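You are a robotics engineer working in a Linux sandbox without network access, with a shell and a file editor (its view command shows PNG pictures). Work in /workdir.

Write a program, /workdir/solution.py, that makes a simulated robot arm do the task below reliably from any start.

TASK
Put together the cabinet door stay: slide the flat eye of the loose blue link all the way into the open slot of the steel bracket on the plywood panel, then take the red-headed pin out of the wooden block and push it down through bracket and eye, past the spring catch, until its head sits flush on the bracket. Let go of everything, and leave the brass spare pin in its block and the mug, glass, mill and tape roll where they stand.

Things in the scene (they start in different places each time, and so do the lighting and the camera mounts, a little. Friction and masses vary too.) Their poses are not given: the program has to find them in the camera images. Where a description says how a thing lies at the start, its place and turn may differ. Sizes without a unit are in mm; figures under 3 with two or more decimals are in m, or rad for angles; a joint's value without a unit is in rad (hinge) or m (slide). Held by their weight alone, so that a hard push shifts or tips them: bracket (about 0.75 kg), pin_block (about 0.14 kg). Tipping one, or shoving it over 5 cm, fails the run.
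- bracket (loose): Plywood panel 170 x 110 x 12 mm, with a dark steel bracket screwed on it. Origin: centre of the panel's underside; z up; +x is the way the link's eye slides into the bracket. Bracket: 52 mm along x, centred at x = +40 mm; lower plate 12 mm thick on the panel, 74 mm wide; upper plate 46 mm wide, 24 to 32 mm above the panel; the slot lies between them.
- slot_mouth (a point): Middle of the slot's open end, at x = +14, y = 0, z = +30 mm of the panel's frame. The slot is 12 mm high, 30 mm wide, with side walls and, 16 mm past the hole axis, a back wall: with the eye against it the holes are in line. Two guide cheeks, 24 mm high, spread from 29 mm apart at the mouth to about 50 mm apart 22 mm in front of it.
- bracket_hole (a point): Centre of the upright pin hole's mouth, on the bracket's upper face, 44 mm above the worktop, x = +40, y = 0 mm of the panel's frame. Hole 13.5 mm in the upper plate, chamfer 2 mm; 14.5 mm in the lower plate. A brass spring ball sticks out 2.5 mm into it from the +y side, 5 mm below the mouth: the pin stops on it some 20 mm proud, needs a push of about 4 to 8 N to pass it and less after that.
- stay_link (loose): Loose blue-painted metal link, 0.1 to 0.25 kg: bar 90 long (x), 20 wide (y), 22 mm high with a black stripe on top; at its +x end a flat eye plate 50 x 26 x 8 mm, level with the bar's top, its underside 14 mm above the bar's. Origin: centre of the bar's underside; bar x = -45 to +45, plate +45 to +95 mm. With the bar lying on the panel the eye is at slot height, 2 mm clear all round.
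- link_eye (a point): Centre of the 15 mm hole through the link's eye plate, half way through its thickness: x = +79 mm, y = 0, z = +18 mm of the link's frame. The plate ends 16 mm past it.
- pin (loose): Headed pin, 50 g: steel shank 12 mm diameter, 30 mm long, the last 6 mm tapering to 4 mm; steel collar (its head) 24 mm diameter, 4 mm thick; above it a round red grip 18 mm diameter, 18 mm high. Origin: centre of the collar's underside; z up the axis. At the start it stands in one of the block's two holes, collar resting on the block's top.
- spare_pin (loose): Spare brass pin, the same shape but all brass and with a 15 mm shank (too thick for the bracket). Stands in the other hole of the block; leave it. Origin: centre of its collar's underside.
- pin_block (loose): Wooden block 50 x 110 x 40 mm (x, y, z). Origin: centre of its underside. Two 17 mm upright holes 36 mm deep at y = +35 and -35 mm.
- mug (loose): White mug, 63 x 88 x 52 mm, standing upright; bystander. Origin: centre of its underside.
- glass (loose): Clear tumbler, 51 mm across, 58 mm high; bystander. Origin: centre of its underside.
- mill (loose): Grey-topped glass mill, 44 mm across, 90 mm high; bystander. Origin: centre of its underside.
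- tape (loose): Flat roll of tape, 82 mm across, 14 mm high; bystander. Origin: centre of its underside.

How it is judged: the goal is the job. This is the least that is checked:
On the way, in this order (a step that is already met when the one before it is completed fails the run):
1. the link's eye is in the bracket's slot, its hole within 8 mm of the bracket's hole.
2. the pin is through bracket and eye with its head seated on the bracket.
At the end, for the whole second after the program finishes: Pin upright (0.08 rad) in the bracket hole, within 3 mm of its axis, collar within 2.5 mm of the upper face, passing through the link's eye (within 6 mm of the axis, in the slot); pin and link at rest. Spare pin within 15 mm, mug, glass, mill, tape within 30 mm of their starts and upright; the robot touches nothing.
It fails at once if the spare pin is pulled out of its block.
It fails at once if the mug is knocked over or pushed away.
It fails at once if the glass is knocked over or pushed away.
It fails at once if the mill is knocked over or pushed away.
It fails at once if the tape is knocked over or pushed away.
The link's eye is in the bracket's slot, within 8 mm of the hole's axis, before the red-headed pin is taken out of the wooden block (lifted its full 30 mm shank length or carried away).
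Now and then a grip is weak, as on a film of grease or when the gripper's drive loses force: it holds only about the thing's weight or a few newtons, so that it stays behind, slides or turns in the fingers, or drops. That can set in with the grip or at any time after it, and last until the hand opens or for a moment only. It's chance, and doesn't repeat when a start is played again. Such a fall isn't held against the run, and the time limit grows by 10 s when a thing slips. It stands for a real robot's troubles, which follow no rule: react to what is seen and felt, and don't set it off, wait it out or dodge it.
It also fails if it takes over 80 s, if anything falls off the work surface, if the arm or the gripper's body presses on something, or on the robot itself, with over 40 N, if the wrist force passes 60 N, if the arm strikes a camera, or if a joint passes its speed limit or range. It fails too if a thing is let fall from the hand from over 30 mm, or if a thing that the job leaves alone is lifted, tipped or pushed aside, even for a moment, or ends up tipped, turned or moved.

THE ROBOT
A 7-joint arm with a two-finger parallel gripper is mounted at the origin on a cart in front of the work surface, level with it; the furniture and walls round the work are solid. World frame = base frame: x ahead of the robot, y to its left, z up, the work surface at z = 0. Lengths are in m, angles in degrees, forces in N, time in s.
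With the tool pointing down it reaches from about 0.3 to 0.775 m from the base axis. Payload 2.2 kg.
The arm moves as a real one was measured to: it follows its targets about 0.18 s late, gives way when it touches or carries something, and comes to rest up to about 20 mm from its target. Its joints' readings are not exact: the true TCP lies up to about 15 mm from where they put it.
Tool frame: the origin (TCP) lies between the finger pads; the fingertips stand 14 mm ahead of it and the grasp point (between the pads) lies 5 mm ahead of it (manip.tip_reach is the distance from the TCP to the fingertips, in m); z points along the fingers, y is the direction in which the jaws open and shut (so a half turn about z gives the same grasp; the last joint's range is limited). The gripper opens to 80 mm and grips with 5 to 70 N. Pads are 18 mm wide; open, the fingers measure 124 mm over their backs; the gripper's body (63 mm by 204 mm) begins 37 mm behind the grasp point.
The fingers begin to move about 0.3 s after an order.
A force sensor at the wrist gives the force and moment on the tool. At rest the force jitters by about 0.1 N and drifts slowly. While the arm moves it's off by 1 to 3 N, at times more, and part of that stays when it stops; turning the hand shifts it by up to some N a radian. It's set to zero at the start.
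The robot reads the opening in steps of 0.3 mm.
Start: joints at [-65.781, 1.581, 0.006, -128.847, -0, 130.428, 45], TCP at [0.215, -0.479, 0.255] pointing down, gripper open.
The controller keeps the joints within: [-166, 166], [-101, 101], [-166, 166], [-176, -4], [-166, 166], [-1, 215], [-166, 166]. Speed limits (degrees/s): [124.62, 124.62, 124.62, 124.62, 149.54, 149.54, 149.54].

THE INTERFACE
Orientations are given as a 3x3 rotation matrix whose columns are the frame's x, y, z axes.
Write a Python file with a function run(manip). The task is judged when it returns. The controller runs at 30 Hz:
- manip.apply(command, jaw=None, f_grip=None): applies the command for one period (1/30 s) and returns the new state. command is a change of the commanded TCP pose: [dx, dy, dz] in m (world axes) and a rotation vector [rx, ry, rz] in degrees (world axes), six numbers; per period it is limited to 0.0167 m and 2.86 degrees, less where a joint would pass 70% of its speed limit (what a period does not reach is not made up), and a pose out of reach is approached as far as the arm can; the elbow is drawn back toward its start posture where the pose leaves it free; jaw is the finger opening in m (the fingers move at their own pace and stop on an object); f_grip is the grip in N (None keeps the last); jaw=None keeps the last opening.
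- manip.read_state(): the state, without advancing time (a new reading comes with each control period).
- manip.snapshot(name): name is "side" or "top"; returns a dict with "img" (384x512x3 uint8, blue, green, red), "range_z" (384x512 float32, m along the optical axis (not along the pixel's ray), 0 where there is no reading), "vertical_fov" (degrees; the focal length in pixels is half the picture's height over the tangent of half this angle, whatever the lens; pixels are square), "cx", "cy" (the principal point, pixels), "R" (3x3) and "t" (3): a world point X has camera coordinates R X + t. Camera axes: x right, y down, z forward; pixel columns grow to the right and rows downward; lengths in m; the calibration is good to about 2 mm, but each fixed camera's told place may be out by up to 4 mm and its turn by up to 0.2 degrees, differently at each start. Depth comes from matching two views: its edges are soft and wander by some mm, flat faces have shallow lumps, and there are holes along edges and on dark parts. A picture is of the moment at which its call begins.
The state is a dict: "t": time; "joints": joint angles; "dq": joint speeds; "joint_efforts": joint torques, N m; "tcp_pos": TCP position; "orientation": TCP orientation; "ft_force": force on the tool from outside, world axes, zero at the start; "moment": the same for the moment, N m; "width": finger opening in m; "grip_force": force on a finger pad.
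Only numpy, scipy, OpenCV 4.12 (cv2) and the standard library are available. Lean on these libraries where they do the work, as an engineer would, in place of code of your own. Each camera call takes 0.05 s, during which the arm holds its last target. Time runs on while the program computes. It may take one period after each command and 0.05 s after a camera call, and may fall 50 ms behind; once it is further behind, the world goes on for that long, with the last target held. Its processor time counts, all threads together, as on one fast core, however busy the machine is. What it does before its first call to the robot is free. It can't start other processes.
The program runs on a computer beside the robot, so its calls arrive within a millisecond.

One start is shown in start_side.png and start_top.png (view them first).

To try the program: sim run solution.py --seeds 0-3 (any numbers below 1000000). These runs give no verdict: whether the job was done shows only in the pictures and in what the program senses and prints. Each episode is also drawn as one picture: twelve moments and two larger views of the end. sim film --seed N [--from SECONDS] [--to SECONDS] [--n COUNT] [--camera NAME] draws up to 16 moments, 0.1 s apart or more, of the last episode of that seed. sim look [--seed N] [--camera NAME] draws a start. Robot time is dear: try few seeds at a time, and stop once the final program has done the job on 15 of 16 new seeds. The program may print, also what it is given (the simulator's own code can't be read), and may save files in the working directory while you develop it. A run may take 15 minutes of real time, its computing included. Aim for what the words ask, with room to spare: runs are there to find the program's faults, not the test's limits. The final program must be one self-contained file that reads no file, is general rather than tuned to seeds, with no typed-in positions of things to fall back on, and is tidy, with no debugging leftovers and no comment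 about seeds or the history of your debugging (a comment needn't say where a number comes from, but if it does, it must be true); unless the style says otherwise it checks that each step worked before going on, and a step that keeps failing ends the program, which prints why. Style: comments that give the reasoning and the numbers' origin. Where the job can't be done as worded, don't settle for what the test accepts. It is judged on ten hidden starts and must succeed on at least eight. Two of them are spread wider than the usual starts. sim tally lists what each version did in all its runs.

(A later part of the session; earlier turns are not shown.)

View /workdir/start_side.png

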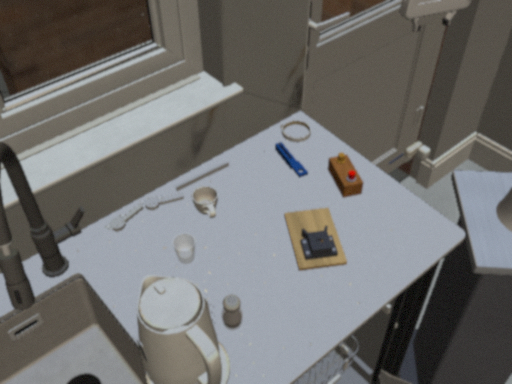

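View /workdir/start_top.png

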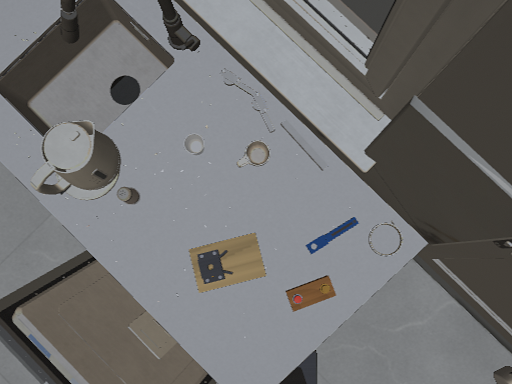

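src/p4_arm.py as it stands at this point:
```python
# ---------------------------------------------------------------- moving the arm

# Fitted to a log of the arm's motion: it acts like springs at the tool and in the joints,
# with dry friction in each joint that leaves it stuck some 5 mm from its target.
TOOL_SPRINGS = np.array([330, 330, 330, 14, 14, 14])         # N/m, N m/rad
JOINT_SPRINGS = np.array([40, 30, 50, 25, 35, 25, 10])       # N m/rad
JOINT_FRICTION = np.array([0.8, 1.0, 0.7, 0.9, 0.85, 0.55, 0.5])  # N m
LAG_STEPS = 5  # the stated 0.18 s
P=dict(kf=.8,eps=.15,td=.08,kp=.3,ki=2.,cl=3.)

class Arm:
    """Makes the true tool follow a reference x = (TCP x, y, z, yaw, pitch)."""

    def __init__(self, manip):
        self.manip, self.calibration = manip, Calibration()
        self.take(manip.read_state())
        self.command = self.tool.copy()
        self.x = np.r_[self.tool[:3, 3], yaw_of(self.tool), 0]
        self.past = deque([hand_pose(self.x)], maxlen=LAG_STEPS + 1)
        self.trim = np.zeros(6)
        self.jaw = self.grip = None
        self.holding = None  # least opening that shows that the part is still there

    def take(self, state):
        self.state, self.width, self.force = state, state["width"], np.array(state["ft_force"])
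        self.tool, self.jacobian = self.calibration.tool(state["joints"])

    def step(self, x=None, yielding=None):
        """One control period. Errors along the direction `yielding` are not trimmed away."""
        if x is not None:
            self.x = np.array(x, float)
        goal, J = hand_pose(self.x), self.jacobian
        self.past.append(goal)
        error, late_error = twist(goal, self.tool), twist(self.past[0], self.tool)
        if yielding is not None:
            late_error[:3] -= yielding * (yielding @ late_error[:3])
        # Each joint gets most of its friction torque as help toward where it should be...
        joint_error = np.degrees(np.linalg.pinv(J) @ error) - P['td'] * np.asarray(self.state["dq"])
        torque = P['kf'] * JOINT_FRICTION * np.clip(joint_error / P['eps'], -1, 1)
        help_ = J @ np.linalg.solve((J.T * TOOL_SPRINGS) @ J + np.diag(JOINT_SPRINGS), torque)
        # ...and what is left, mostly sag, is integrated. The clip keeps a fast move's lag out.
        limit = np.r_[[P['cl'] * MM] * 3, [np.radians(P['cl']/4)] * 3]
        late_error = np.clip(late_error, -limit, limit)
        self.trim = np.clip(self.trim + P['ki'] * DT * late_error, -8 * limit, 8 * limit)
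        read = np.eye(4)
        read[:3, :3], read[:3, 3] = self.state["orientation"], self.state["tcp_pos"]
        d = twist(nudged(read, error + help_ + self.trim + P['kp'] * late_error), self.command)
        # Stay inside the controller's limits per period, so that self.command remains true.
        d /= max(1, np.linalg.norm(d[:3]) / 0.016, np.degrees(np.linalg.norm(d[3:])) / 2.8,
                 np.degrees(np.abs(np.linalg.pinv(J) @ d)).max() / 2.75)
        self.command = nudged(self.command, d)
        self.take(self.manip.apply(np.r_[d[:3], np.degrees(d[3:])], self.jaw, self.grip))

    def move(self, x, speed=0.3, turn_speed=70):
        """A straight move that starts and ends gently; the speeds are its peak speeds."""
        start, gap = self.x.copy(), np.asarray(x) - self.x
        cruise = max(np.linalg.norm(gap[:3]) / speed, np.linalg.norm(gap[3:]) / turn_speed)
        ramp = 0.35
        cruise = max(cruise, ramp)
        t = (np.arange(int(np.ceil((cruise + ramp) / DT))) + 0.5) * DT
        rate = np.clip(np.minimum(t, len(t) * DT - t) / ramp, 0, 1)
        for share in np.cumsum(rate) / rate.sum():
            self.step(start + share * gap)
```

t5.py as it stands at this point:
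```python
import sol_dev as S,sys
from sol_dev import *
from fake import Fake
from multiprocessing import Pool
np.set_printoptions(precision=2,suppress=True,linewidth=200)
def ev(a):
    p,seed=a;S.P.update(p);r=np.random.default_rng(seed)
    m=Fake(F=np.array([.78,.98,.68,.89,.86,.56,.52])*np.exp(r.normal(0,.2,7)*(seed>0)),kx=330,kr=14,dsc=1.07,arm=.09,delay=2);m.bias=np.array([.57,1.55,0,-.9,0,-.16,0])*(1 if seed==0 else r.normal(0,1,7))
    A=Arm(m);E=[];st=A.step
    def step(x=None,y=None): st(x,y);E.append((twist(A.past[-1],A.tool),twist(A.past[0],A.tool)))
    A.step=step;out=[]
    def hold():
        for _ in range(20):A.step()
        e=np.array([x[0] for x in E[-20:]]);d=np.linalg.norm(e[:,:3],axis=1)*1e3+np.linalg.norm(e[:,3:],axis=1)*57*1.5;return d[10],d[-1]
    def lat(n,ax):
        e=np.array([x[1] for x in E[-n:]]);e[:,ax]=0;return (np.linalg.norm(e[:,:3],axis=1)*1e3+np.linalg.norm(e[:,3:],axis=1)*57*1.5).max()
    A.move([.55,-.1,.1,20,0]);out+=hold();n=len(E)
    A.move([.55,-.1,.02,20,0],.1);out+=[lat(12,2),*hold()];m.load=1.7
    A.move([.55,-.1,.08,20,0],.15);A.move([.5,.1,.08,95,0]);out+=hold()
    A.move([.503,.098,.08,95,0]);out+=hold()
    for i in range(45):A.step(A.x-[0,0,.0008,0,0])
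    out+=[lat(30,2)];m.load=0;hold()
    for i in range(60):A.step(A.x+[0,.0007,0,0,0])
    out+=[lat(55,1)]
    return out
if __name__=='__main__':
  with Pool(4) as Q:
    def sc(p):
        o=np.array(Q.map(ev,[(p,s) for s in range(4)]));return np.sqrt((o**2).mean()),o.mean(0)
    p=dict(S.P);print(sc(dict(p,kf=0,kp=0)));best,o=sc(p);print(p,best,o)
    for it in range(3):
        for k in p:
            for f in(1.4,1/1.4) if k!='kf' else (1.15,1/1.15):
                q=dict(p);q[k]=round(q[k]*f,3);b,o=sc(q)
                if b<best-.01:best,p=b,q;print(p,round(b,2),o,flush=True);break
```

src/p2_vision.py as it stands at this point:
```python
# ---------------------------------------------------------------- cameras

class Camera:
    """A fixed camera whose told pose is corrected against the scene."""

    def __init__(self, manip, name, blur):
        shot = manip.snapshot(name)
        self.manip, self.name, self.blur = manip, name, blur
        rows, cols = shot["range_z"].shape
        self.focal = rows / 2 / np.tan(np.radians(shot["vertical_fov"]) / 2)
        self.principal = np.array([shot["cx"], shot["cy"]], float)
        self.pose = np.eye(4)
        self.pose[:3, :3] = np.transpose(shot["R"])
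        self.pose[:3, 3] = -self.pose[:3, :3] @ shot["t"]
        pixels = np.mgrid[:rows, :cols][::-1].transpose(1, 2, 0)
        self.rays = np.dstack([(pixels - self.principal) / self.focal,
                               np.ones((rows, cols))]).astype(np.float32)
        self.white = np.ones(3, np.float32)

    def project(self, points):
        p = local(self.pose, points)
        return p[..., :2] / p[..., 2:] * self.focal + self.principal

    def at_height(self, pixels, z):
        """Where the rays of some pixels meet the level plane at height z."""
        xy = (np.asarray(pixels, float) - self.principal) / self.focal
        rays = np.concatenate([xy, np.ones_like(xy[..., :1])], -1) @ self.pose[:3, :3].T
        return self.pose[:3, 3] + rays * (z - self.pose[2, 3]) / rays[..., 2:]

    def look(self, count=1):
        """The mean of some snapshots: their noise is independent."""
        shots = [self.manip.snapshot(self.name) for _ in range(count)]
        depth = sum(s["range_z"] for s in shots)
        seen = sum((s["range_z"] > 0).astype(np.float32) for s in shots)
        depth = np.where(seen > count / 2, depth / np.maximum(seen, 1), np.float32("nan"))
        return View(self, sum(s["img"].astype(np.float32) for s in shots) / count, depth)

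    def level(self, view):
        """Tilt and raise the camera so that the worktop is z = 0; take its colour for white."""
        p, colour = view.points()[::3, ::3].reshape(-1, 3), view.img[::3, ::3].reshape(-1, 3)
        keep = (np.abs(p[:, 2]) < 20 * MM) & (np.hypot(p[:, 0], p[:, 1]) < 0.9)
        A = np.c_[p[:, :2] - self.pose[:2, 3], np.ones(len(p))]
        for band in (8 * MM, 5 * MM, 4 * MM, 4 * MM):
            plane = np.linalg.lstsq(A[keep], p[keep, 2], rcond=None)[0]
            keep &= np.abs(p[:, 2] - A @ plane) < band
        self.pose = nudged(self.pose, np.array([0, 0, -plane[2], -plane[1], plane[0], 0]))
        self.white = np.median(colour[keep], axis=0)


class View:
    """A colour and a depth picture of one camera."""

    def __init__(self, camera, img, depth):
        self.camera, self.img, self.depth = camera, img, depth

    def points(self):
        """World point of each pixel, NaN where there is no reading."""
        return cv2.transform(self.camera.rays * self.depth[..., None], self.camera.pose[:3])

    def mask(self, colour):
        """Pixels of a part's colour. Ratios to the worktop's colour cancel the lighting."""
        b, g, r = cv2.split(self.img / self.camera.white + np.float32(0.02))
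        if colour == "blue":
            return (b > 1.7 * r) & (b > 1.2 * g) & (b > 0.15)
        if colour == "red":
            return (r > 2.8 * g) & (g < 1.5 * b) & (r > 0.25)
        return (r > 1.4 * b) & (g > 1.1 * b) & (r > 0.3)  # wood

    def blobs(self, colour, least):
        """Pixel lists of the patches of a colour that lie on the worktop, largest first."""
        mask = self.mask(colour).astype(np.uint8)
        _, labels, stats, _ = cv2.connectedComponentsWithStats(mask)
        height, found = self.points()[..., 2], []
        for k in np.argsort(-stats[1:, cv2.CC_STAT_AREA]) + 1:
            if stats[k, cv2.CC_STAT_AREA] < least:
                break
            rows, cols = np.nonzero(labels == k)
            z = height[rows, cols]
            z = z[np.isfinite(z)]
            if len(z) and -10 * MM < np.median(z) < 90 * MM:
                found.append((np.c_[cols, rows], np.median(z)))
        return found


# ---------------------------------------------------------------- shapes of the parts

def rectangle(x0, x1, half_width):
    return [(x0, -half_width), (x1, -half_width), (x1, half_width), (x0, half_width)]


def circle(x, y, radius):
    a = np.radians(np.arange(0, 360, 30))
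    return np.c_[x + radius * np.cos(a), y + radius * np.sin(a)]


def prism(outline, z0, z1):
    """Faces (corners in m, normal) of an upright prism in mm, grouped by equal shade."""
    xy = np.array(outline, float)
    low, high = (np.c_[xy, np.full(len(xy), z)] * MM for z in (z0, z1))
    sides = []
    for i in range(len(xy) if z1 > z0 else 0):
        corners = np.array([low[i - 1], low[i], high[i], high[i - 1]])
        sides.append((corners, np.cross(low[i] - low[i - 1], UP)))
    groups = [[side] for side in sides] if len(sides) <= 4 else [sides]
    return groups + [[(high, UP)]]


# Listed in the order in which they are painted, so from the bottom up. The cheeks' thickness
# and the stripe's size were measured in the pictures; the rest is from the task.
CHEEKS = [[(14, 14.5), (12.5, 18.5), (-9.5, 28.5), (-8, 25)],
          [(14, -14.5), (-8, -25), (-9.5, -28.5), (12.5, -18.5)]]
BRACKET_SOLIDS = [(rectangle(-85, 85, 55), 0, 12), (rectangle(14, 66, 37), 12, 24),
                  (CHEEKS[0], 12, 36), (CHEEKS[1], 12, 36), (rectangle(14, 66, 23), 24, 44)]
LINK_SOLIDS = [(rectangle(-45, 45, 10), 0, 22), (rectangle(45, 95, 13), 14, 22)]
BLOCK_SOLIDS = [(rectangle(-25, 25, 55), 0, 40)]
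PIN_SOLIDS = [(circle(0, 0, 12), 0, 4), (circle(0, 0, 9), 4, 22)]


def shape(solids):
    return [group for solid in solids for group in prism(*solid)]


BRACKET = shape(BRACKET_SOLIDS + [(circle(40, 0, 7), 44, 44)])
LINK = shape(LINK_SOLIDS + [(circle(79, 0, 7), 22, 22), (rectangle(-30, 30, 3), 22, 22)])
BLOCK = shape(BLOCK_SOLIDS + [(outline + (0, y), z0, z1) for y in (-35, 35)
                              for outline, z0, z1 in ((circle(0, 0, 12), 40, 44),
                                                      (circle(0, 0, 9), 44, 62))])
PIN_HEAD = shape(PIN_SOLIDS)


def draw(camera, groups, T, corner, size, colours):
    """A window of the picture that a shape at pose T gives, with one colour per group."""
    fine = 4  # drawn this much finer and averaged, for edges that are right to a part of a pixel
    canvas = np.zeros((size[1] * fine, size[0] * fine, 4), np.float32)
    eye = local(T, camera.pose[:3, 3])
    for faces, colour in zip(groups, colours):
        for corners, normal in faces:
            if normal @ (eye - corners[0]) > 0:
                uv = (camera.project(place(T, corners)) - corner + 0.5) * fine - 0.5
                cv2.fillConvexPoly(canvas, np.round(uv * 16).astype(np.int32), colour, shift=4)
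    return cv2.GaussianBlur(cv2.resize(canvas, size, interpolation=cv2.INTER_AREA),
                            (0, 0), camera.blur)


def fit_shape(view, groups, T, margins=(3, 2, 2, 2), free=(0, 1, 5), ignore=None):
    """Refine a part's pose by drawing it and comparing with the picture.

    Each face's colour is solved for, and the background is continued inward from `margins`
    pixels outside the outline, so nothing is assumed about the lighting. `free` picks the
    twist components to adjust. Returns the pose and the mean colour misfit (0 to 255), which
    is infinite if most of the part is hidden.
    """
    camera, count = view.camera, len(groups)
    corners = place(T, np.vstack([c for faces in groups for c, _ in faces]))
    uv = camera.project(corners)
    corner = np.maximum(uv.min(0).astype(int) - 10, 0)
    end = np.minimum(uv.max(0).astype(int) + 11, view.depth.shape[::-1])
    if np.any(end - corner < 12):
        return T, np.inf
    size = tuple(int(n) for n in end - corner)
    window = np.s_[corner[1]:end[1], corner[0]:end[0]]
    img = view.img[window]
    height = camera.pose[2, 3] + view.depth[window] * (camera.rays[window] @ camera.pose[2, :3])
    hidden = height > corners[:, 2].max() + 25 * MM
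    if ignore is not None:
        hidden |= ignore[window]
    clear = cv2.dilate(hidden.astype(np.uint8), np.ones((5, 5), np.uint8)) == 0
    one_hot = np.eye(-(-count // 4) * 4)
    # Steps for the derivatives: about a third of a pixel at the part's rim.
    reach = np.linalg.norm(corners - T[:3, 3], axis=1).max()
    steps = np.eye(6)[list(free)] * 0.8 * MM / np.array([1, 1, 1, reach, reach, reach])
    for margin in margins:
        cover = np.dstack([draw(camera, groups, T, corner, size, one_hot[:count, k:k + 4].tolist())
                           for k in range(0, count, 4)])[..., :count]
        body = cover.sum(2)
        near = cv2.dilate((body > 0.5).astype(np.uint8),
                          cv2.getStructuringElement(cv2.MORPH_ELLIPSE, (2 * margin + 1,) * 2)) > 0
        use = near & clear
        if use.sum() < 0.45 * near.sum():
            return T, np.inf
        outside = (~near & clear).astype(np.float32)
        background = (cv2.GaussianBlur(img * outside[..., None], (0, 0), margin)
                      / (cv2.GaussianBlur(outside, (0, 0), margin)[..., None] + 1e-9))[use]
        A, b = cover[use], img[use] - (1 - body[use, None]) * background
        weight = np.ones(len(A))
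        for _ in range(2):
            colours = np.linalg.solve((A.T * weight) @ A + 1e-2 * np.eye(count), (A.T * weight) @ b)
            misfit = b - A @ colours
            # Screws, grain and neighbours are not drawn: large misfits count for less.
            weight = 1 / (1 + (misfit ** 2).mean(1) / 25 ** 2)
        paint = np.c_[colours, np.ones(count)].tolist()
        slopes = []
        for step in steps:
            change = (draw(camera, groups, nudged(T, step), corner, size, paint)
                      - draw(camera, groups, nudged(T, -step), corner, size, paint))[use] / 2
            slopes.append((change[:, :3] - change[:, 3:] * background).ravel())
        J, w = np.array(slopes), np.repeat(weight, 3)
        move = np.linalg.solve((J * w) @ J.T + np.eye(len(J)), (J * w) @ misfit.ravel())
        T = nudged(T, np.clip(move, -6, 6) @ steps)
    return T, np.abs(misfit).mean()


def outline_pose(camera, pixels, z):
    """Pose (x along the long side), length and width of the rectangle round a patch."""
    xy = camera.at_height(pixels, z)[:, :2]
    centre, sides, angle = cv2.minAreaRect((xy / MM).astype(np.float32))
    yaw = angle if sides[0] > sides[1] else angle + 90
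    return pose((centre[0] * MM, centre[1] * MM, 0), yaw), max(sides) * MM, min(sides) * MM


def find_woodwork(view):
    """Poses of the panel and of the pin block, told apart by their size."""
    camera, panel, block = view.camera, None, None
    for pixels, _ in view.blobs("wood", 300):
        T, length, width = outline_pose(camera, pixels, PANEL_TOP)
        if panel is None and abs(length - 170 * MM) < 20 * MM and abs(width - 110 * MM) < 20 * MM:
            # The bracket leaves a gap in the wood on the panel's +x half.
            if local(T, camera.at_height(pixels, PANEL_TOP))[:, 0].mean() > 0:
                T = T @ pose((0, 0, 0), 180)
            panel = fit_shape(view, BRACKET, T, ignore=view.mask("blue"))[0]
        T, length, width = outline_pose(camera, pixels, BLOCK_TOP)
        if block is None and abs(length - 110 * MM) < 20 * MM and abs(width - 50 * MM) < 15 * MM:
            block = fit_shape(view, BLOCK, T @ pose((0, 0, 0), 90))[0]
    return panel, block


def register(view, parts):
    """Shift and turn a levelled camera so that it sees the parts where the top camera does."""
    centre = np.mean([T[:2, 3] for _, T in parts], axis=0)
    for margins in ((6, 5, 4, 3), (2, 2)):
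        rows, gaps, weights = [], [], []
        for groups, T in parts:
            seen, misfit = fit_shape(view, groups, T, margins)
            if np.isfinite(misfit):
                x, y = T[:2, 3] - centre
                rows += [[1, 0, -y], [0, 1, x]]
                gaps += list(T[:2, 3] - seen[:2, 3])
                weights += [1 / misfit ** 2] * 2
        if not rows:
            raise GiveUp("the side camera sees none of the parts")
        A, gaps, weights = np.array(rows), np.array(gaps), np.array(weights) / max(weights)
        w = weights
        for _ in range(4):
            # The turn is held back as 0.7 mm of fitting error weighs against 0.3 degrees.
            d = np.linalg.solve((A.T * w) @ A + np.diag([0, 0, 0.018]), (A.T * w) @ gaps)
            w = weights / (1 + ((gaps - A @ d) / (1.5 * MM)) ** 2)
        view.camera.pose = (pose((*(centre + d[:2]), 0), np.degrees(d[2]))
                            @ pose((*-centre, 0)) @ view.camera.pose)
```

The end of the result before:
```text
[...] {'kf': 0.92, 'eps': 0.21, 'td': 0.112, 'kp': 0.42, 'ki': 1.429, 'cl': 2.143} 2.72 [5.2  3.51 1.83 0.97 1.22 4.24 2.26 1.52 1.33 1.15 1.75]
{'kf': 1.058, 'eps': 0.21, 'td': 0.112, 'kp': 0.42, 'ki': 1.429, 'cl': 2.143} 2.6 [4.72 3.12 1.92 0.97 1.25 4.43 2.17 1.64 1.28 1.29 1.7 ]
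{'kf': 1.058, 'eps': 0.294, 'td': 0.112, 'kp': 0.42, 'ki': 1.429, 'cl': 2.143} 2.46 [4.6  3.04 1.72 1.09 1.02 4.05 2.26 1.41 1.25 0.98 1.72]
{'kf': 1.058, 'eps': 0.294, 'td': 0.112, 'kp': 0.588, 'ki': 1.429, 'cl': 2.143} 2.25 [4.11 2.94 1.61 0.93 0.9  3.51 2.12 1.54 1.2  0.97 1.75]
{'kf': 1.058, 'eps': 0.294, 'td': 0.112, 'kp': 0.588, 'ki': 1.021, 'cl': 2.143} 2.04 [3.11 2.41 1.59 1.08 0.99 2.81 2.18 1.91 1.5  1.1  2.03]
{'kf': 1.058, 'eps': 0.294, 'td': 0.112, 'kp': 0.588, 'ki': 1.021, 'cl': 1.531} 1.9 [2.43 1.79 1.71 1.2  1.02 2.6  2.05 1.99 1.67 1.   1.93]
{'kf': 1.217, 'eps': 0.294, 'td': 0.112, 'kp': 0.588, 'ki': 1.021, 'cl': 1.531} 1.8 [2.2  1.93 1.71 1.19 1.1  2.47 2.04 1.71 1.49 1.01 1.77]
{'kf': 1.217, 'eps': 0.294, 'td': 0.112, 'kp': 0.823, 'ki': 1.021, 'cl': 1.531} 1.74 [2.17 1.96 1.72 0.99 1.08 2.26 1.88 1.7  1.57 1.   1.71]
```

```bash
cd /workdir; python3 - <<'E'
s=open('src/p4_arm.py').read()
s=s.replace("""        self.trim = np.clip(self.trim + P['ki'] * DT * late_error, -8 * limit, 8 * limit)
""","""        travel = np.abs(twist(goal, self.past[0])) / limit
        self.trim += P['ki'] * DT * late_error / (1 + (travel.max() / P['tv']) ** 2) * (np.abs(twist(self.past[0], self.tool)/limit).max()<P['far'])
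""").replace("kf=.8,eps=.15,td=.08,kp=.3,ki=2.,cl=3.","kf=1.,eps=.25,td=.11,kp=.7,ki=2.,cl=3.,tv=1.5,far=10")
open('src/p4_arm.py','w').write(s)
s=open('t5.py').read()
s=s.replace("arm=.09,delay=2","arm=.09 if seed<6 else .2,delay=2 if seed<6 else 3").replace("for s in range(4)","for s in range(8)").replace("range(3):","range(2):")
open('t5.py','w').write(s)
E
cat src/p[1234]*.py > sol_dev.py; OMP_NUM_THREADS=1 python3 t5.py
```

```text
(np.float64(6.461107858530922), array([ 8.83,  5.93,  3.53,  3.08,  2.8 , 11.31,  8.58,  1.94,  1.07,  5.59,  4.44]))
{'kf': 1.0, 'eps': 0.25, 'td': 0.11, 'kp': 0.7, 'ki': 2.0, 'cl': 3.0, 'tv': 1.5, 'far': 10} 2.0696566841723802 [3.09 2.21 1.63 1.28 1.05 2.77 2.05 1.52 1.08 1.07 1.75]
{'kf': 1.15, 'eps': 0.25, 'td': 0.11, 'kp': 0.7, 'ki': 2.0, 'cl': 3.0, 'tv': 1.5, 'far': 10} 2.02 [3.08 2.08 1.61 1.27 0.98 2.52 2.06 1.46 1.35 1.16 1.6 ]
{'kf': 1.15, 'eps': 0.179, 'td': 0.11, 'kp': 0.7, 'ki': 2.0, 'cl': 3.0, 'tv': 1.5, 'far': 10} 2.0 [3.09 2.18 1.59 1.35 1.35 2.31 2.02 1.35 1.27 1.35 1.42]
{'kf': 1.15, 'eps': 0.179, 'td': 0.079, 'kp': 0.7, 'ki': 2.0, 'cl': 3.0, 'tv': 1.5, 'far': 10} 1.93 [3.37 1.8  1.65 1.21 1.26 2.25 1.53 1.3  1.31 1.44 1.35]
{'kf': 1.15, 'eps': 0.179, 'td': 0.079, 'kp': 0.7, 'ki': 2.8, 'cl': 3.0, 'tv': 1.5, 'far': 10} 1.81 [3.43 1.63 1.56 1.12 1.14 2.27 1.46 0.9  1.2  1.27 1.14]
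{'kf': 1.15, 'eps': 0.179, 'td': 0.079, 'kp': 0.7, 'ki': 2.8, 'cl': 3.0, 'tv': 2.1, 'far': 10} 1.78 [3.23 1.67 1.47 1.   1.15 2.21 1.6  1.12 1.13 1.37 1.1 ]
{'kf': 1.15, 'eps': 0.251, 'td': 0.079, 'kp': 0.7, 'ki': 2.8, 'cl': 3.0, 'tv': 2.1, 'far': 10} 1.75 [3.2  1.62 1.43 0.96 1.06 2.12 1.56 1.15 1.12 1.14 1.18]
{'kf': 1.15, 'eps': 0.251, 'td': 0.079, 'kp': 0.5, 'ki': 2.8, 'cl': 3.0, 'tv': 2.1, 'far': 10} 1.69 [3.07 1.84 1.54 0.91 1.03 1.8  1.3  1.09 0.93 1.14 1.31]
{'kf': 1.15, 'eps': 0.251, 'td': 0.079, 'kp': 0.5, 'ki': 3.92, 'cl': 3.0, 'tv': 2.1, 'far': 10} 1.64 [3.1  1.61 1.58 0.94 1.08 1.87 1.23 0.91 0.74 1.25 1.12]
```

```bash
cd /workdir; cat > lay.py <<'E'
# approximate layouts from the 'look' pictures, registered to seed 0's camera
from t2 import *
import pickle
ref=vt.img.astype(np.uint8);g0=cv2.cvtColor(ref,6).astype(np.float32)
Z=vt.points()[...,2];tab=cv2.morphologyEx(((np.abs(Z)<.1)|np.isnan(Z)).astype(np.uint8),cv2.MORPH_OPEN,np.ones((9,9)))
W=[]
for s in range(120):
    im=cv2.imread(f'L/{s}.png');g=cv2.cvtColor(im,6).astype(np.float32);H=np.eye(3,dtype=np.float32)
    for bl in(15,5,1):
        H=cv2.findTransformECC(cv2.GaussianBlur(g0,(0,0),bl),cv2.GaussianBlur(g,(0,0),bl),H,cv2.MOTION_HOMOGRAPHY if bl<10 else cv2.MOTION_HOMOGRAPHY,(3,30,1e-4),None,1)[1]
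    w=cv2.warpPerspective(im,H,(512,384),flags=cv2.WARP_INVERSE_MAP|1).astype(np.float32)
    W.append(w/np.median(w[150:300,200:330].reshape(-1,3),0)*top.white)
W=np.array(W);bg=np.median(W,0);cv2.imwrite('bg.png',bg)
flat=-top.pose[2,3]/(top.rays@top.pose[2,:3]);dep=np.where(tab>0,flat,vt.depth).astype(np.float32)
out={}
for s in range(120):
    v=View(top,W[s],dep);pa,bl=find_woodwork(v);b=v.blobs('blue',100);r=v.blobs('red',10)
    if pa is None or bl is None or not b or not r: print(s,'miss',pa is None,bl is None,len(b),len(r));continue
    T,l,w=outline_pose(top,b[0][0],.02);R=sorted([fit_shape(v,LINK,T@pose((0,0,0),a)@pose((-.025,0,0))) for a in(0,180)],key=lambda r:r[1])
    out[s]=dict(panel=pa,block=bl,link=R[0][0],pin=top.at_height(r[0][0].mean(0),.062)-[0,0,.022],mis=(R[0][1],R[1][1]),n=(len(b),len(r),len(r[0][0])),lw=(l,w))
pickle.dump((out,W.astype(np.uint8),bg),open('d/lay.pkl','wb'))
for k in('panel','block','link'):
    A=np.array([pr(o[k]) for o in out.values()]);print(k,A.min(0),A.max(0))
print(np.array([o['mis'][0]/o['mis'][1] for o in out.values()]).max(),np.array([o['n']+o['lw'] for o in out.values()]).min(0),np.array([o['n']+o['lw'] for o in out.values()]).max(0))
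d=sorted((round(float(-((o['link'][0,3]-.7)*.72-(o['link'][1,3]+.19)*.695)*1e3)),s,round(yaw_of(o['link']))) for s,o in out.items());print(d[:20])
d=sorted((round(float(-((o['pin'][0]-.7)*.72-(o['pin'][1]+.19)*.695)*1e3)),s) for s,o in out.items());print(d[:10])
I=[W[s].astype(np.uint8)[110:350,120:440].copy() for s in range(12,60)]
for s,i in enumerate(I):cv2.putText(i,str(s+12),(5,230),0,.7,(0,255,255),2)
cv2.imwrite('a.png',np.vstack([np.hstack(I[i:i+6]) for i in range(0,48,6)]))
E
OMP_NUM_THREADS=1 python3 lay.py
```

View /workdir/a.png

```text
13 miss False False 1 0
15 miss False False 1 0
20 miss False False 0 0
34 miss False False 1 0
40 miss False False 1 0
42 miss False False 1 0
46 miss False False 1 0
54 miss False False 1 0
71 miss False False 0 0
79 miss False False 0 0
81 miss False False 1 0
83 miss False False 1 0
86 miss False False 1 0
93 miss False False 1 0
98 miss False False 1 0
100 miss False False 1 0
102 miss False False 1 0
105 miss False False 1 0
113 miss False False 1 0
115 miss False False 1 0
119 miss False False 1 0
panel [449.31  41.86   0.    61.49] [701.66 320.92   0.   117.33]
block [ 424.76 -243.36    0.   -179.81] [618.64  44.75   0.   179.12]
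link [ 487.03 -268.84    0.   -179.43] [717.69  38.81   0.   175.16]
0.954795735682452 [ 1.    1.   12.    0.09  0.02] [ 1.    1.   43.    0.14  0.03]
[(33, 10, 171), (37, 73, -119), (49, 92, 166), (51, 107, 145), (53, 87, 119), (55, 90, 90), (56, 1, 92), (60, 69, -177), (60, 75, 64), (64, 56, 61), (64, 101, 161), (71, 63, 127), (76, 36, 94), (77, 48, 40), (79, 0, -140), (82, 116, 74), (91, 52, -154), (93, 25, 125), (96, 12, -105), (96, 59, 16)]
[(32, 82), (70, 28), (87, 11), (88, 49), (91, 117), (99, 51), (107, 19), (108, 106), (117, 57), (120, 89)]
[ WARN:0@23.498] global loadsave.cpp:1063 imwrite_ Unsupported depth image for selected encoder is fallbacked to CV_8U.
```

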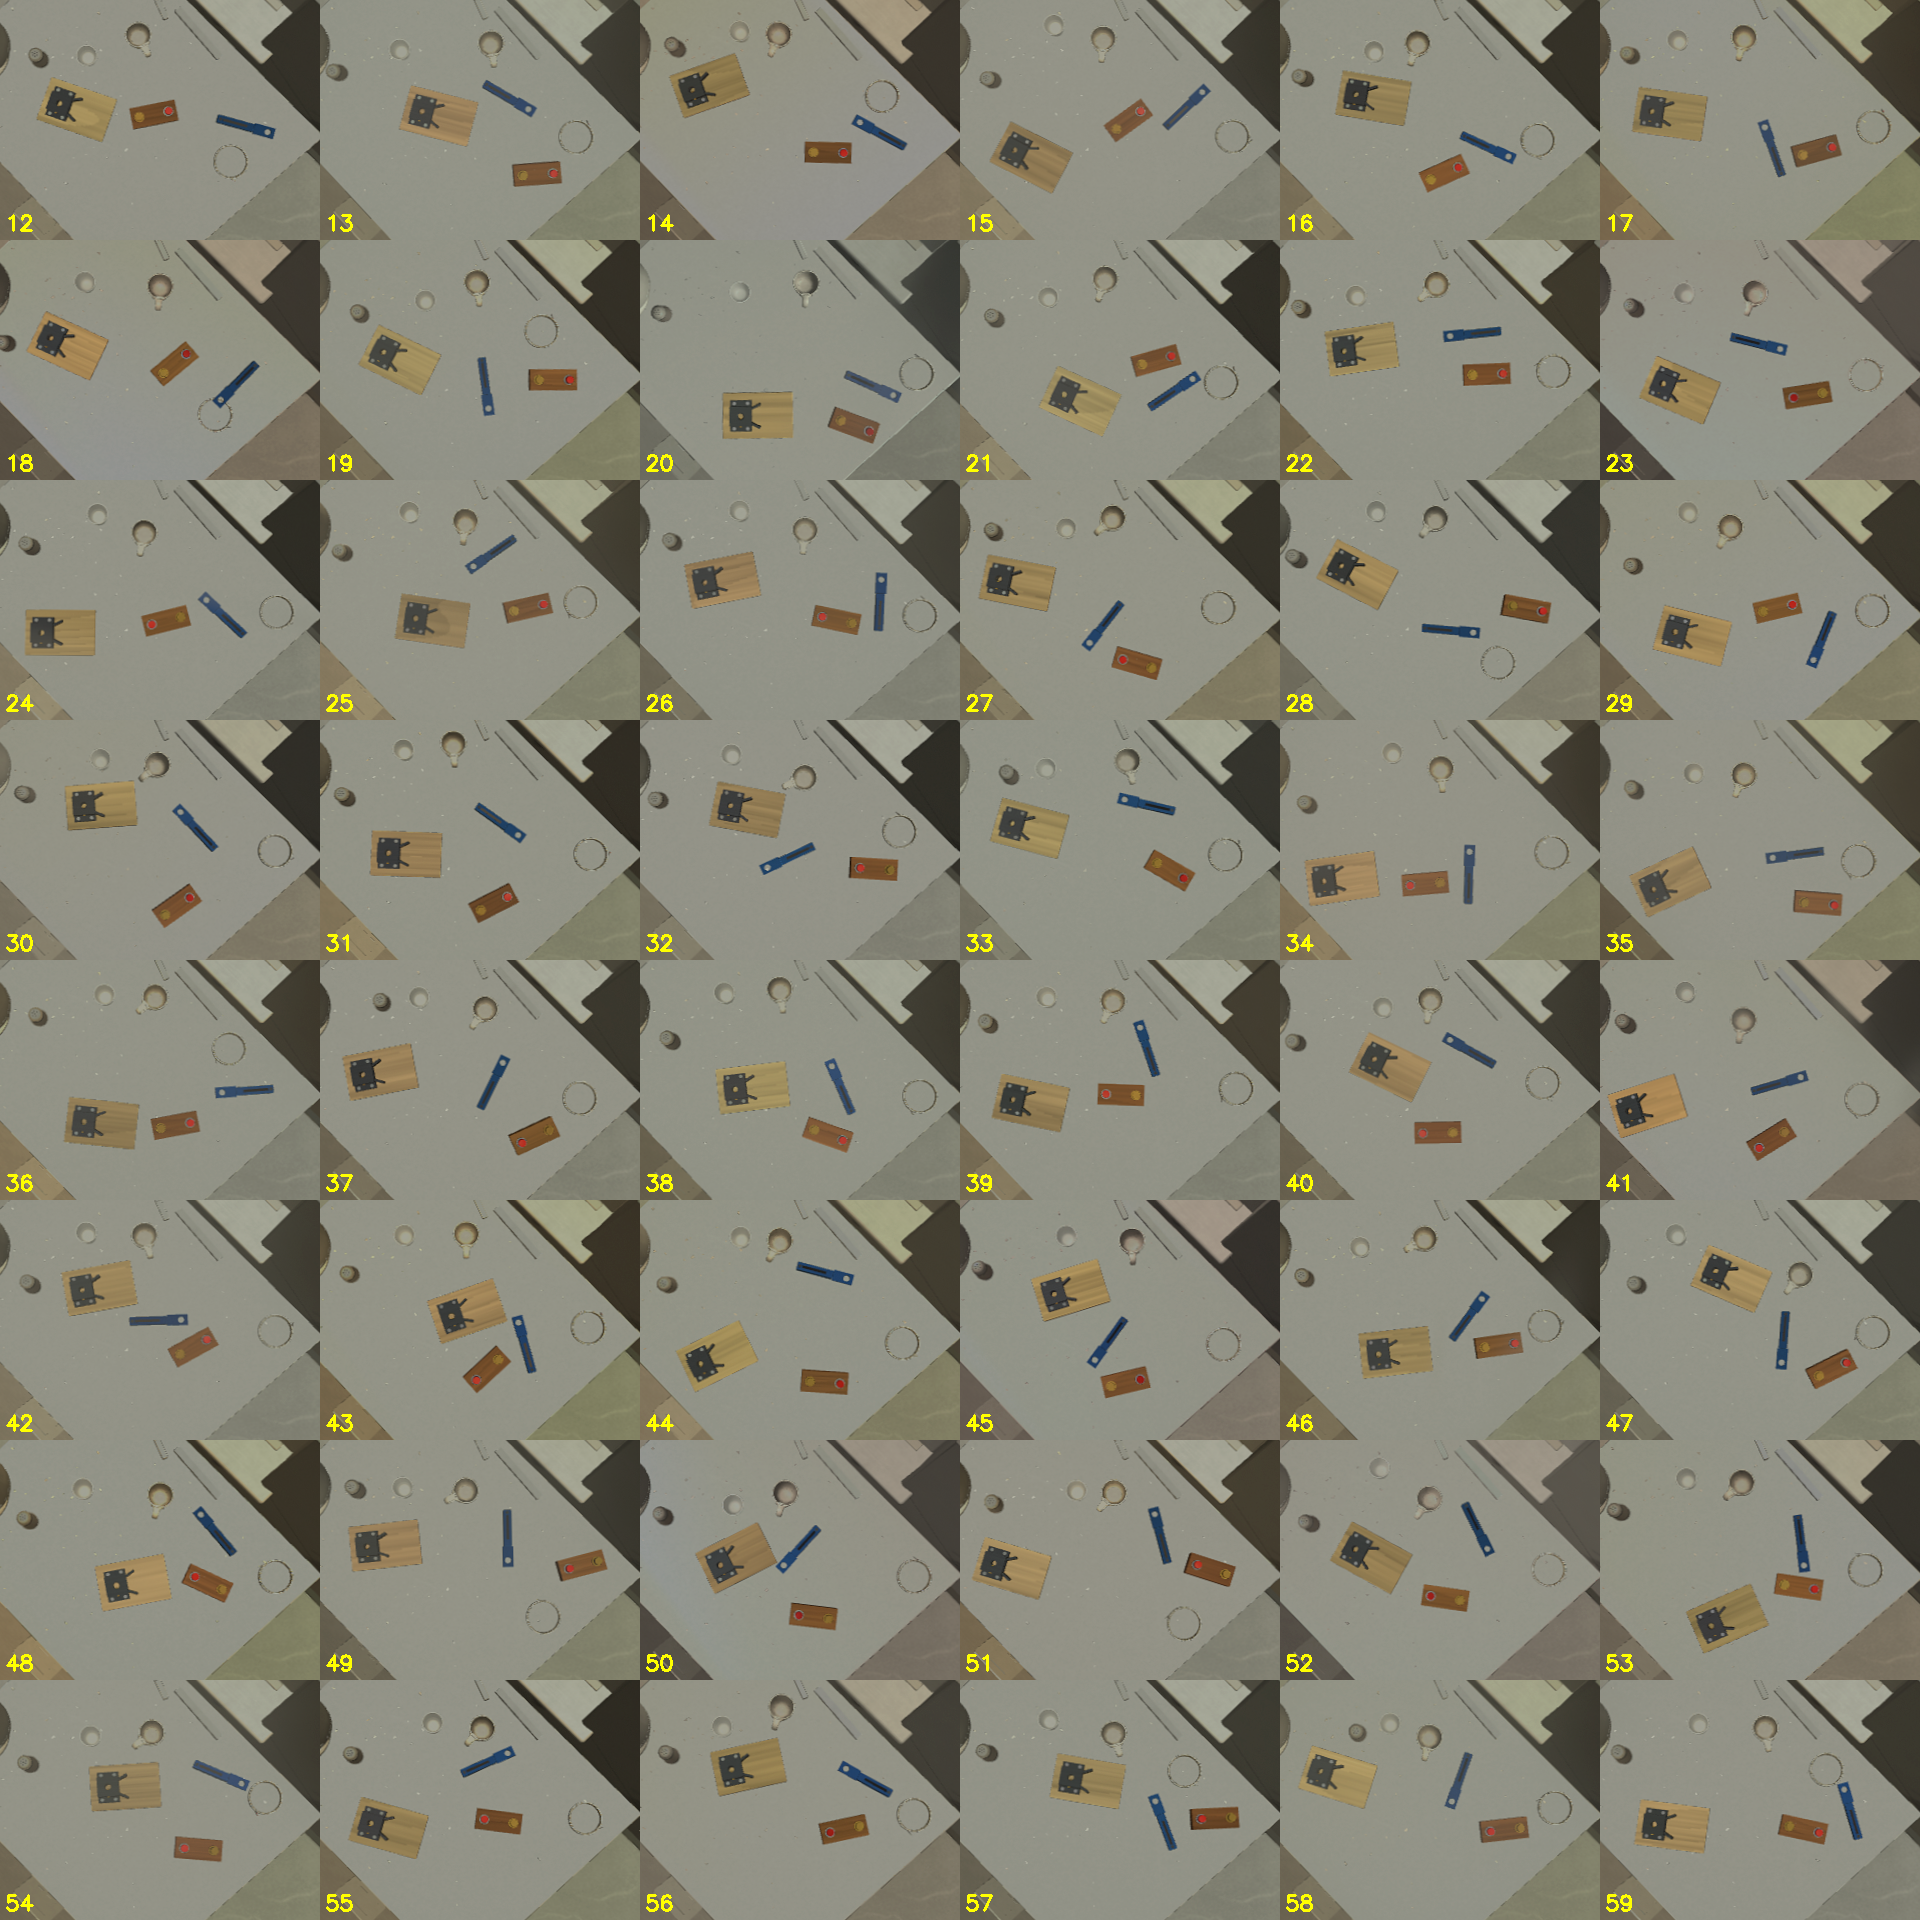

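```bash
cd /workdir; cat > col.py <<'E'
from t2 import *
import pickle
out,W,bg=pickle.load(open('d/lay.pkl','rb'))
# colour scatter: x = r-g, y = g-b (relative to worktop white)
def sc(imgs,white,roi):
    H=np.zeros((600,900))
    for w in imgs:
        c=(w[roi]/white).reshape(-1,3);np.add.at(H,(np.clip(300-(c[:,1]-c[:,0])*500,0,599).astype(int),np.clip(300+(c[:,2]-c[:,1])*500,0,899).astype(int)),1)
    im=cv2.applyColorMap(np.clip(np.log1p(cv2.blur(H,(3,3))*9)*30,0,255).astype(np.uint8),cv2.COLORMAP_INFERNO)
    for g in range(0,900,50):cv2.line(im,(g,0),(g,600),(80,80,80) if g!=300 else(0,255,0));cv2.line(im,(0,g),(900,g),(80,80,80) if g!=300 else(0,255,0))
    return im
cv2.imwrite('a.png',np.hstack([sc(W,top.white,np.s_[120:340,130:430]),sc([vs.img],side.white,np.s_[120:330,150:460])]))
E
python3 col.py
```

View /workdir/a.png

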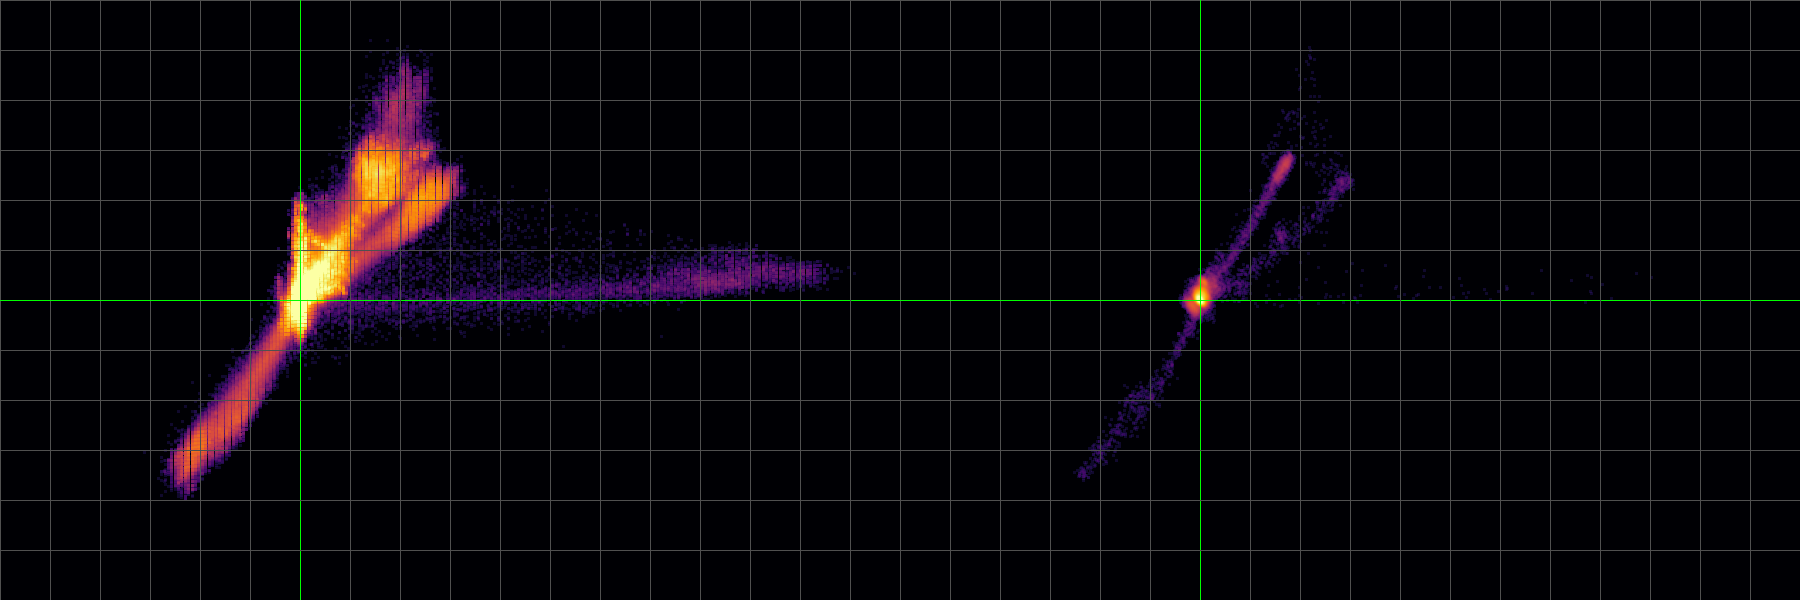

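```bash
cd /workdir; python3 - <<'E'
s=open('src/p2_vision.py').read()
a=s.index('        """Pixels of a part\'s colour.');b=s.index('    def blobs')
s=s[:a]+'''        """Pixels of a part's colour.

        Dividing by the worktop's colour cancels the lighting, and differences between the
        channels are blind to glare. The limits are about half of what the parts show.
        """
        b, g, r = cv2.split(self.img / self.camera.white)
        if colour == "blue":
            return b - r > 0.22
        red = r - 2 * g + b > 0.3
        return red if colour == "red" else (r - b > 0.27) & (g - b > 0.1) & ~red

'''+s[b:]
open('src/p2_vision.py','w').write(s)
E
cat > src/p5_plan.py <<'E'
# ---------------------------------------------------------------- keeping clear of things

def box(x0, x1, y0, y1, z0, z1, rounding=0):
    """(centre, half sizes, radius of the upright edges) of a box given in mm."""
    low, high = np.array([x0, y0, z0]) * MM, np.array([x1, y1, z1]) * MM
    return (low + high) / 2, (high - low) / 2, rounding * MM


def hand_boxes(opening):
    """Fingers, gripper body and wrist in the tool frame."""
    w = opening / 2 / MM
    return [box(-10, 10, w, w + 12, -5, 13.6), box(-10, 10, -w - 12, -w, -5, 13.6),
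            box(-11, 11, w, w + 24, -35, -5), box(-11, 11, -w - 24, -w, -35, -5),
            box(-31.5, 31.5, -102, 102, -125, -32, 8), box(-32, 32, -30, 90, -145, -100),
            box(-45, 45, -45, 45, -290, -100, 45)]


# Carried parts in their own frames. They reach upward, as things are known by their tops.
LINK_BOXES = [box(-45, 45, -10, 10, 0, 80), box(45, 95, -13, 13, 14, 80)]
PIN_BOXES = [box(-6, 6, -6, 6, -30, 0, 6), box(-12, 12, -12, 12, 0, 60, 12)]


def clearance(boxes, T, points):
    """Least distance from boxes at pose T to some points; negative for a point inside."""
    p, least = local(T, points).T, 1.0
    for centre, half, rounding in boxes if len(points) else []:
        x, y, z = np.abs(p - centre[:, None]) - half[:, None] + [[rounding], [rounding], [0]]
        flat = (np.hypot(np.maximum(x, 0), np.maximum(y, 0)) + np.minimum(np.maximum(x, y), 0)
                - rounding)
        least = min(least, (np.hypot(np.maximum(flat, 0), np.maximum(z, 0))
                            + np.minimum(np.maximum(flat, z), 0)).min())
    return least


def around(points, position, radius):
    return points[np.linalg.norm(points[:, :2] - position[:2], axis=1) < radius]


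def top_points(solids, T):
    """Points, 5 mm apart, on the rims of a known part's solids, and some within them."""
    points = []
    for outline, _, z in solids:
        xy = np.array(outline, float)
        rim = np.vstack([np.linspace(a, b, int(np.linalg.norm(b - a) / 5) + 1, endpoint=False)
                         for a, b in zip(xy, np.roll(xy, 1, 0))])
        rings = [rim] + [xy.mean(0) + (rim[::3] - xy.mean(0)) * k for k in (0.7, 0.35)]
        points += [np.c_[ring, np.full(len(ring), z)] for ring in rings]
    return place(T, np.vstack(points) * MM)


def find_clutter(top, side, parts, hand):
    """Points on everything that stands over the worktop, except the parts and the robot."""
    p = top.points()
    z = cv2.medianBlur(np.nan_to_num(p[..., 2], nan=-1), 3)
    known = np.zeros(z.shape, np.uint8)
    for solids, T in parts:
        for solid in solids:
            rim = top_points([solid], T)
            uv = top.camera.project(np.vstack([rim, rim * [1, 1, 0]]))
            cv2.fillConvexPoly(known, cv2.convexHull(uv.round().astype(np.int32)), 1)
    z[cv2.dilate(known, np.ones((7, 7), np.uint8)) > 0] = 0
    # Thin rims read far too low (the mug's at 30 mm), so each reading is raised, along its
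    # ray, to the least height of a listed bystander that could have given it.
    found = [p[z > 95 * MM]]
    for low, high, raised in ((6, 19, 16), (19, 60, 58), (60, 95, 90)):
        found.append(top.camera.at_height(np.argwhere((z > low * MM) & (z <= high * MM))[:, ::-1],
                                          raised * MM))
    # The side camera adds the wall under the window sill. Its pixels on depth edges are dropped,
    # as they hang in mid-air.
    depth, kernel = np.nan_to_num(side.depth), np.ones((5, 5), np.uint8)
    p = side.points()[cv2.dilate(depth, kernel) - cv2.erode(depth, kernel) < 30 * MM]
    p = np.vstack(found + [p[p[:, 2] > 70 * MM]])
    p = p[np.isfinite(p[:, 0])]
    p = p[(p[:, 2] < 0.45) & (np.hypot(p[:, 0], p[:, 1]) < 1.0)
          & (np.hypot(p[:, 0], p[:, 1]) > 0.25)]
    # The arm stands along the line from its base to the hand.
    along = np.clip(p[:, :2] @ hand[:2] / (hand[:2] @ hand[:2]), 0, 1)
    p = p[(np.linalg.norm(p[:, :2] - along[:, None] * hand[:2], axis=1) > 0.18) | (p[:, 2] < 0.1)]
    # Thin out by averaging over cells: 6 mm for the low things, 12 mm for walls.
    size = np.where(p[:, 2:] < 95 * MM, 6 * MM, 12 * MM)
    cells = (np.floor(p / size).astype(int) + 500) @ [2000000, 2000, 2] + (size[:, 0] > 6 * MM)
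    _, index, count = np.unique(cells, return_inverse=True, return_counts=True)
    return np.column_stack([np.bincount(index, c) / count for c in p.T])


E
cat src/p[12345]*.py > sol_dev.py; OMP_NUM_THREADS=1 python3 lay.py 2>&1 | cut -c1-400
cat > st.py <<'E'
from t2 import *
import pickle
out,W,bg=pickle.load(open('d/lay.pkl','rb'))
t=time.time();C0=find_clutter(vt,vs,[(BRACKET_SOLIDS,panel),(LINK_SOLIDS,link),(BLOCK_SOLIDS+[(circle(0,y,12),40,62) for y in(-35,35)],block)],np.array([.215,-.479]));print(time.time()-t,len(C0))
d=(C0[:,0]-.7)*.72-(C0[:,1]+.19)*.695
static=C0[(d>-.075)&~((C0[:,2]<.06)&(d<-.03))|(C0[:,2]>.1)|(C0[:,1]<-.36)]
def clutter(s):
    w=W[s].astype(np.float32);v=View(top,w,vt.depth);df=(np.abs(w-bg).max(2)>14)
    o=out[s];kn=np.zeros(df.shape,np.uint8)
    for so,T in((BRACKET_SOLIDS,o['panel']),(LINK_SOLIDS,o['link']),(BLOCK_SOLIDS,o['block'])):
        r=top_points(so,T);cv2.fillConvexPoly(kn,cv2.convexHull(top.project(np.vstack([r,r*[1,1,0]])).round().astype(np.int32)),1)
    df&=cv2.dilate(kn,np.ones((5,5)))==0
    px=np.argwhere(cv2.morphologyEx(df.astype(np.uint8),cv2.MORPH_OPEN,np.ones((2,2)))>0)[:,::-1];P=top.at_height(px,.058);d=(P[:,0]-.7)*.72-(P[:,1]+.19)*.695
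    P=P[(d<-.07)&(P[:,0]>.62)&(P[:,0]<.83)&(P[:,1]>-.06)&(P[:,1]<.38)];P[P[:,1]>.27,2]=.09
    return np.vstack([static,P[::2]])
if __name__=='__main__':
    im=np.zeros((900,1100,3),np.uint8)
    for p in C0[np.argsort(C0[:,2])]:cv2.circle(im,(int((.55-p[1])*1e3),int((1.05-p[0])*1e3)),2,cv2.applyColorMap(np.uint8([[min(255,p[2]*1000)]]),2)[0,0].tolist(),-1)
    cv2.imwrite('a.png',im)
    res=[];res2=[]
    for s,o in out.items():
        P=np.vstack([clutter(s),top_points(BRACKET_SOLIDS,o['panel']),top_points(BLOCK_SOLIDS+[(circle(0,y,12),40,44) for y in(-35,35)]+[(circle(0,y,9),40,62) for y in(-35,35)],o['block'])]);Q=around(P,o['link'][:3,3],.2);r=[]
        for S,L,Hh,Pi in(([12],[0],[5],[0]),([-35,-20,0,12,25,36],[0,-12,12,-22,22],[5,10],[0]),([-35,-20,0,12,25,36],[0,-12,12,-22,22],[5,10],[0,-20,20])):
            r.append(max(min(clearance(hand_boxes((44+2*abs(l))*MM if abs(l)<18 else .08),o['link']@hand_pose([a*MM,l*MM,(h+13.6+up)*MM,0,p]),Q) for up in(0,28)) for a in S for l in L for h in Hh for p in Pi))
        res.append((s,*(np.array(r)*1e3).round().astype(int).tolist()))
        P2=P[(np.abs(local(o['panel'],P))[:,:2]>[.087,.057]).any(1)];r=[]
        for G in([0],[0,-5,5,-10,10]):
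            r.append(max(clearance(LINK_BOXES,o['panel']@pose((.008,0,.012),g)@pose((-.095,0,0)),P2[P2[:,2]>.02]) for g in G))
        r.append(max(min(clearance(hand_boxes(.03),o['panel']@hand_pose([(x+a)*MM,0,(h+25.6)*MM,0,0]),P) for x in(-87,-62,-39)) for a in(-30,-10,10) for h in(5,10)))
        res2.append((s,*(np.array(r)*1e3).round().astype(int).tolist()))
    R=np.array(res);print((R[:,1:]<6).mean(0));print(sorted(res,key=lambda r:r[2])[:25])
    R=np.array(res2);print((R[:,1:]<4).mean(0));print(sorted(res2,key=lambda r:r[1])[:20]);print(sorted(res2,key=lambda r:r[3])[:8])
E
OMP_NUM_THREADS=1 python3 st.py
```

View /workdir/a.png

```text
[ WARN:0@27.619] global loadsave.cpp:1063 imwrite_ Unsupported depth image for selected encoder is fallbacked to CV_8U.
panel [449.33  41.85   0.    61.46] [701.72 320.95   0.   117.34]
block [ 424.53 -243.6     0.   -179.76] [618.64  46.21   0.   179.12]
link [ 483.36 -269.13    0.   -179.39] [717.51  39.19   0.   175.33]
0.535349977257601 [ 1.    1.   42.    0.05  0.02] [ 2.    1.   57.    0.14  0.03]
[(24, 105, -151), (33, 10, 171), (38, 73, -119), (44, 115, 90), (46, 93, -126), (49, 92, 165), (50, 107, 145), (53, 87, 119), (54, 90, 90), (56, 1, 92), (60, 69, -177), (60, 75, 64), (64, 56, 61), (64, 101, 161), (71, 63, 127), (76, 36, 94), (76, 48, 40), (79, 0, -140), (79, 54, -113), (82, 116, 73)]
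[(32, 82), (70, 28), (87, 11), (87, 49), (91, 117), (100, 51), (106, 19), (107, 106), (118, 57), (121, 89)]
0.022748231887817383 6081
[0.41 0.1  0.05]
[(105, -31, -15, -10), (73, -30, -6, -2), (76, -11, -4, -2), (55, -7, -2, 11), (93, -25, -2, -2), (96, -7, -2, 0), (34, -11, -1, 12), (84, -7, 0, 5), (97, -7, 0, 10), (43, -11, 2, 15), (57, -11, 2, 13), (2, -7, 3, 17), (23, -7, 6, 15), (50, -7, 7, 18), (56, -7, 7, 13), (59, -11, 7, 15), (75, -8, 7, 17), (17, -11, 8, 16), (48, -2, 8, 8), (46, -11, 9, 18), (58, -7, 9, 10), (3, 8, 10, 10), (21, -11, 10, 16), (115, -12, 11, 26), (83, -7, 12, 25)]
[0.04 0.01 0.03]
[(36, -8, -2, 10), (48, -3, 9, 10), (1, -2, 7, 10), (9, 0, 4, 10), (53, 0, 19, 10), (47, 5, 27, 10), (73, 8, 26, 10), (12, 9, 22, 10), (52, 12, 18, 10), (34, 13, 29, 10), (105, 15, 39, 10), (92, 16, 30, 10), (45, 24, 35, 10), (80, 24, 47, 10), (107, 25, 28, 10), (50, 26, 50, 10), (14, 27, 38, 10), (71, 27, 33, 10), (30, 29, 49, 10), (42, 31, 55, 10)]
[(82, 40, 56, -22), (103, 78, 84, 0), (70, 84, 89, 1), (115, 37, 60, 9), (0, 114, 125, 10), (1, -2, 7, 10), (2, 125, 141, 10), (3, 62, 65, 10)]
```

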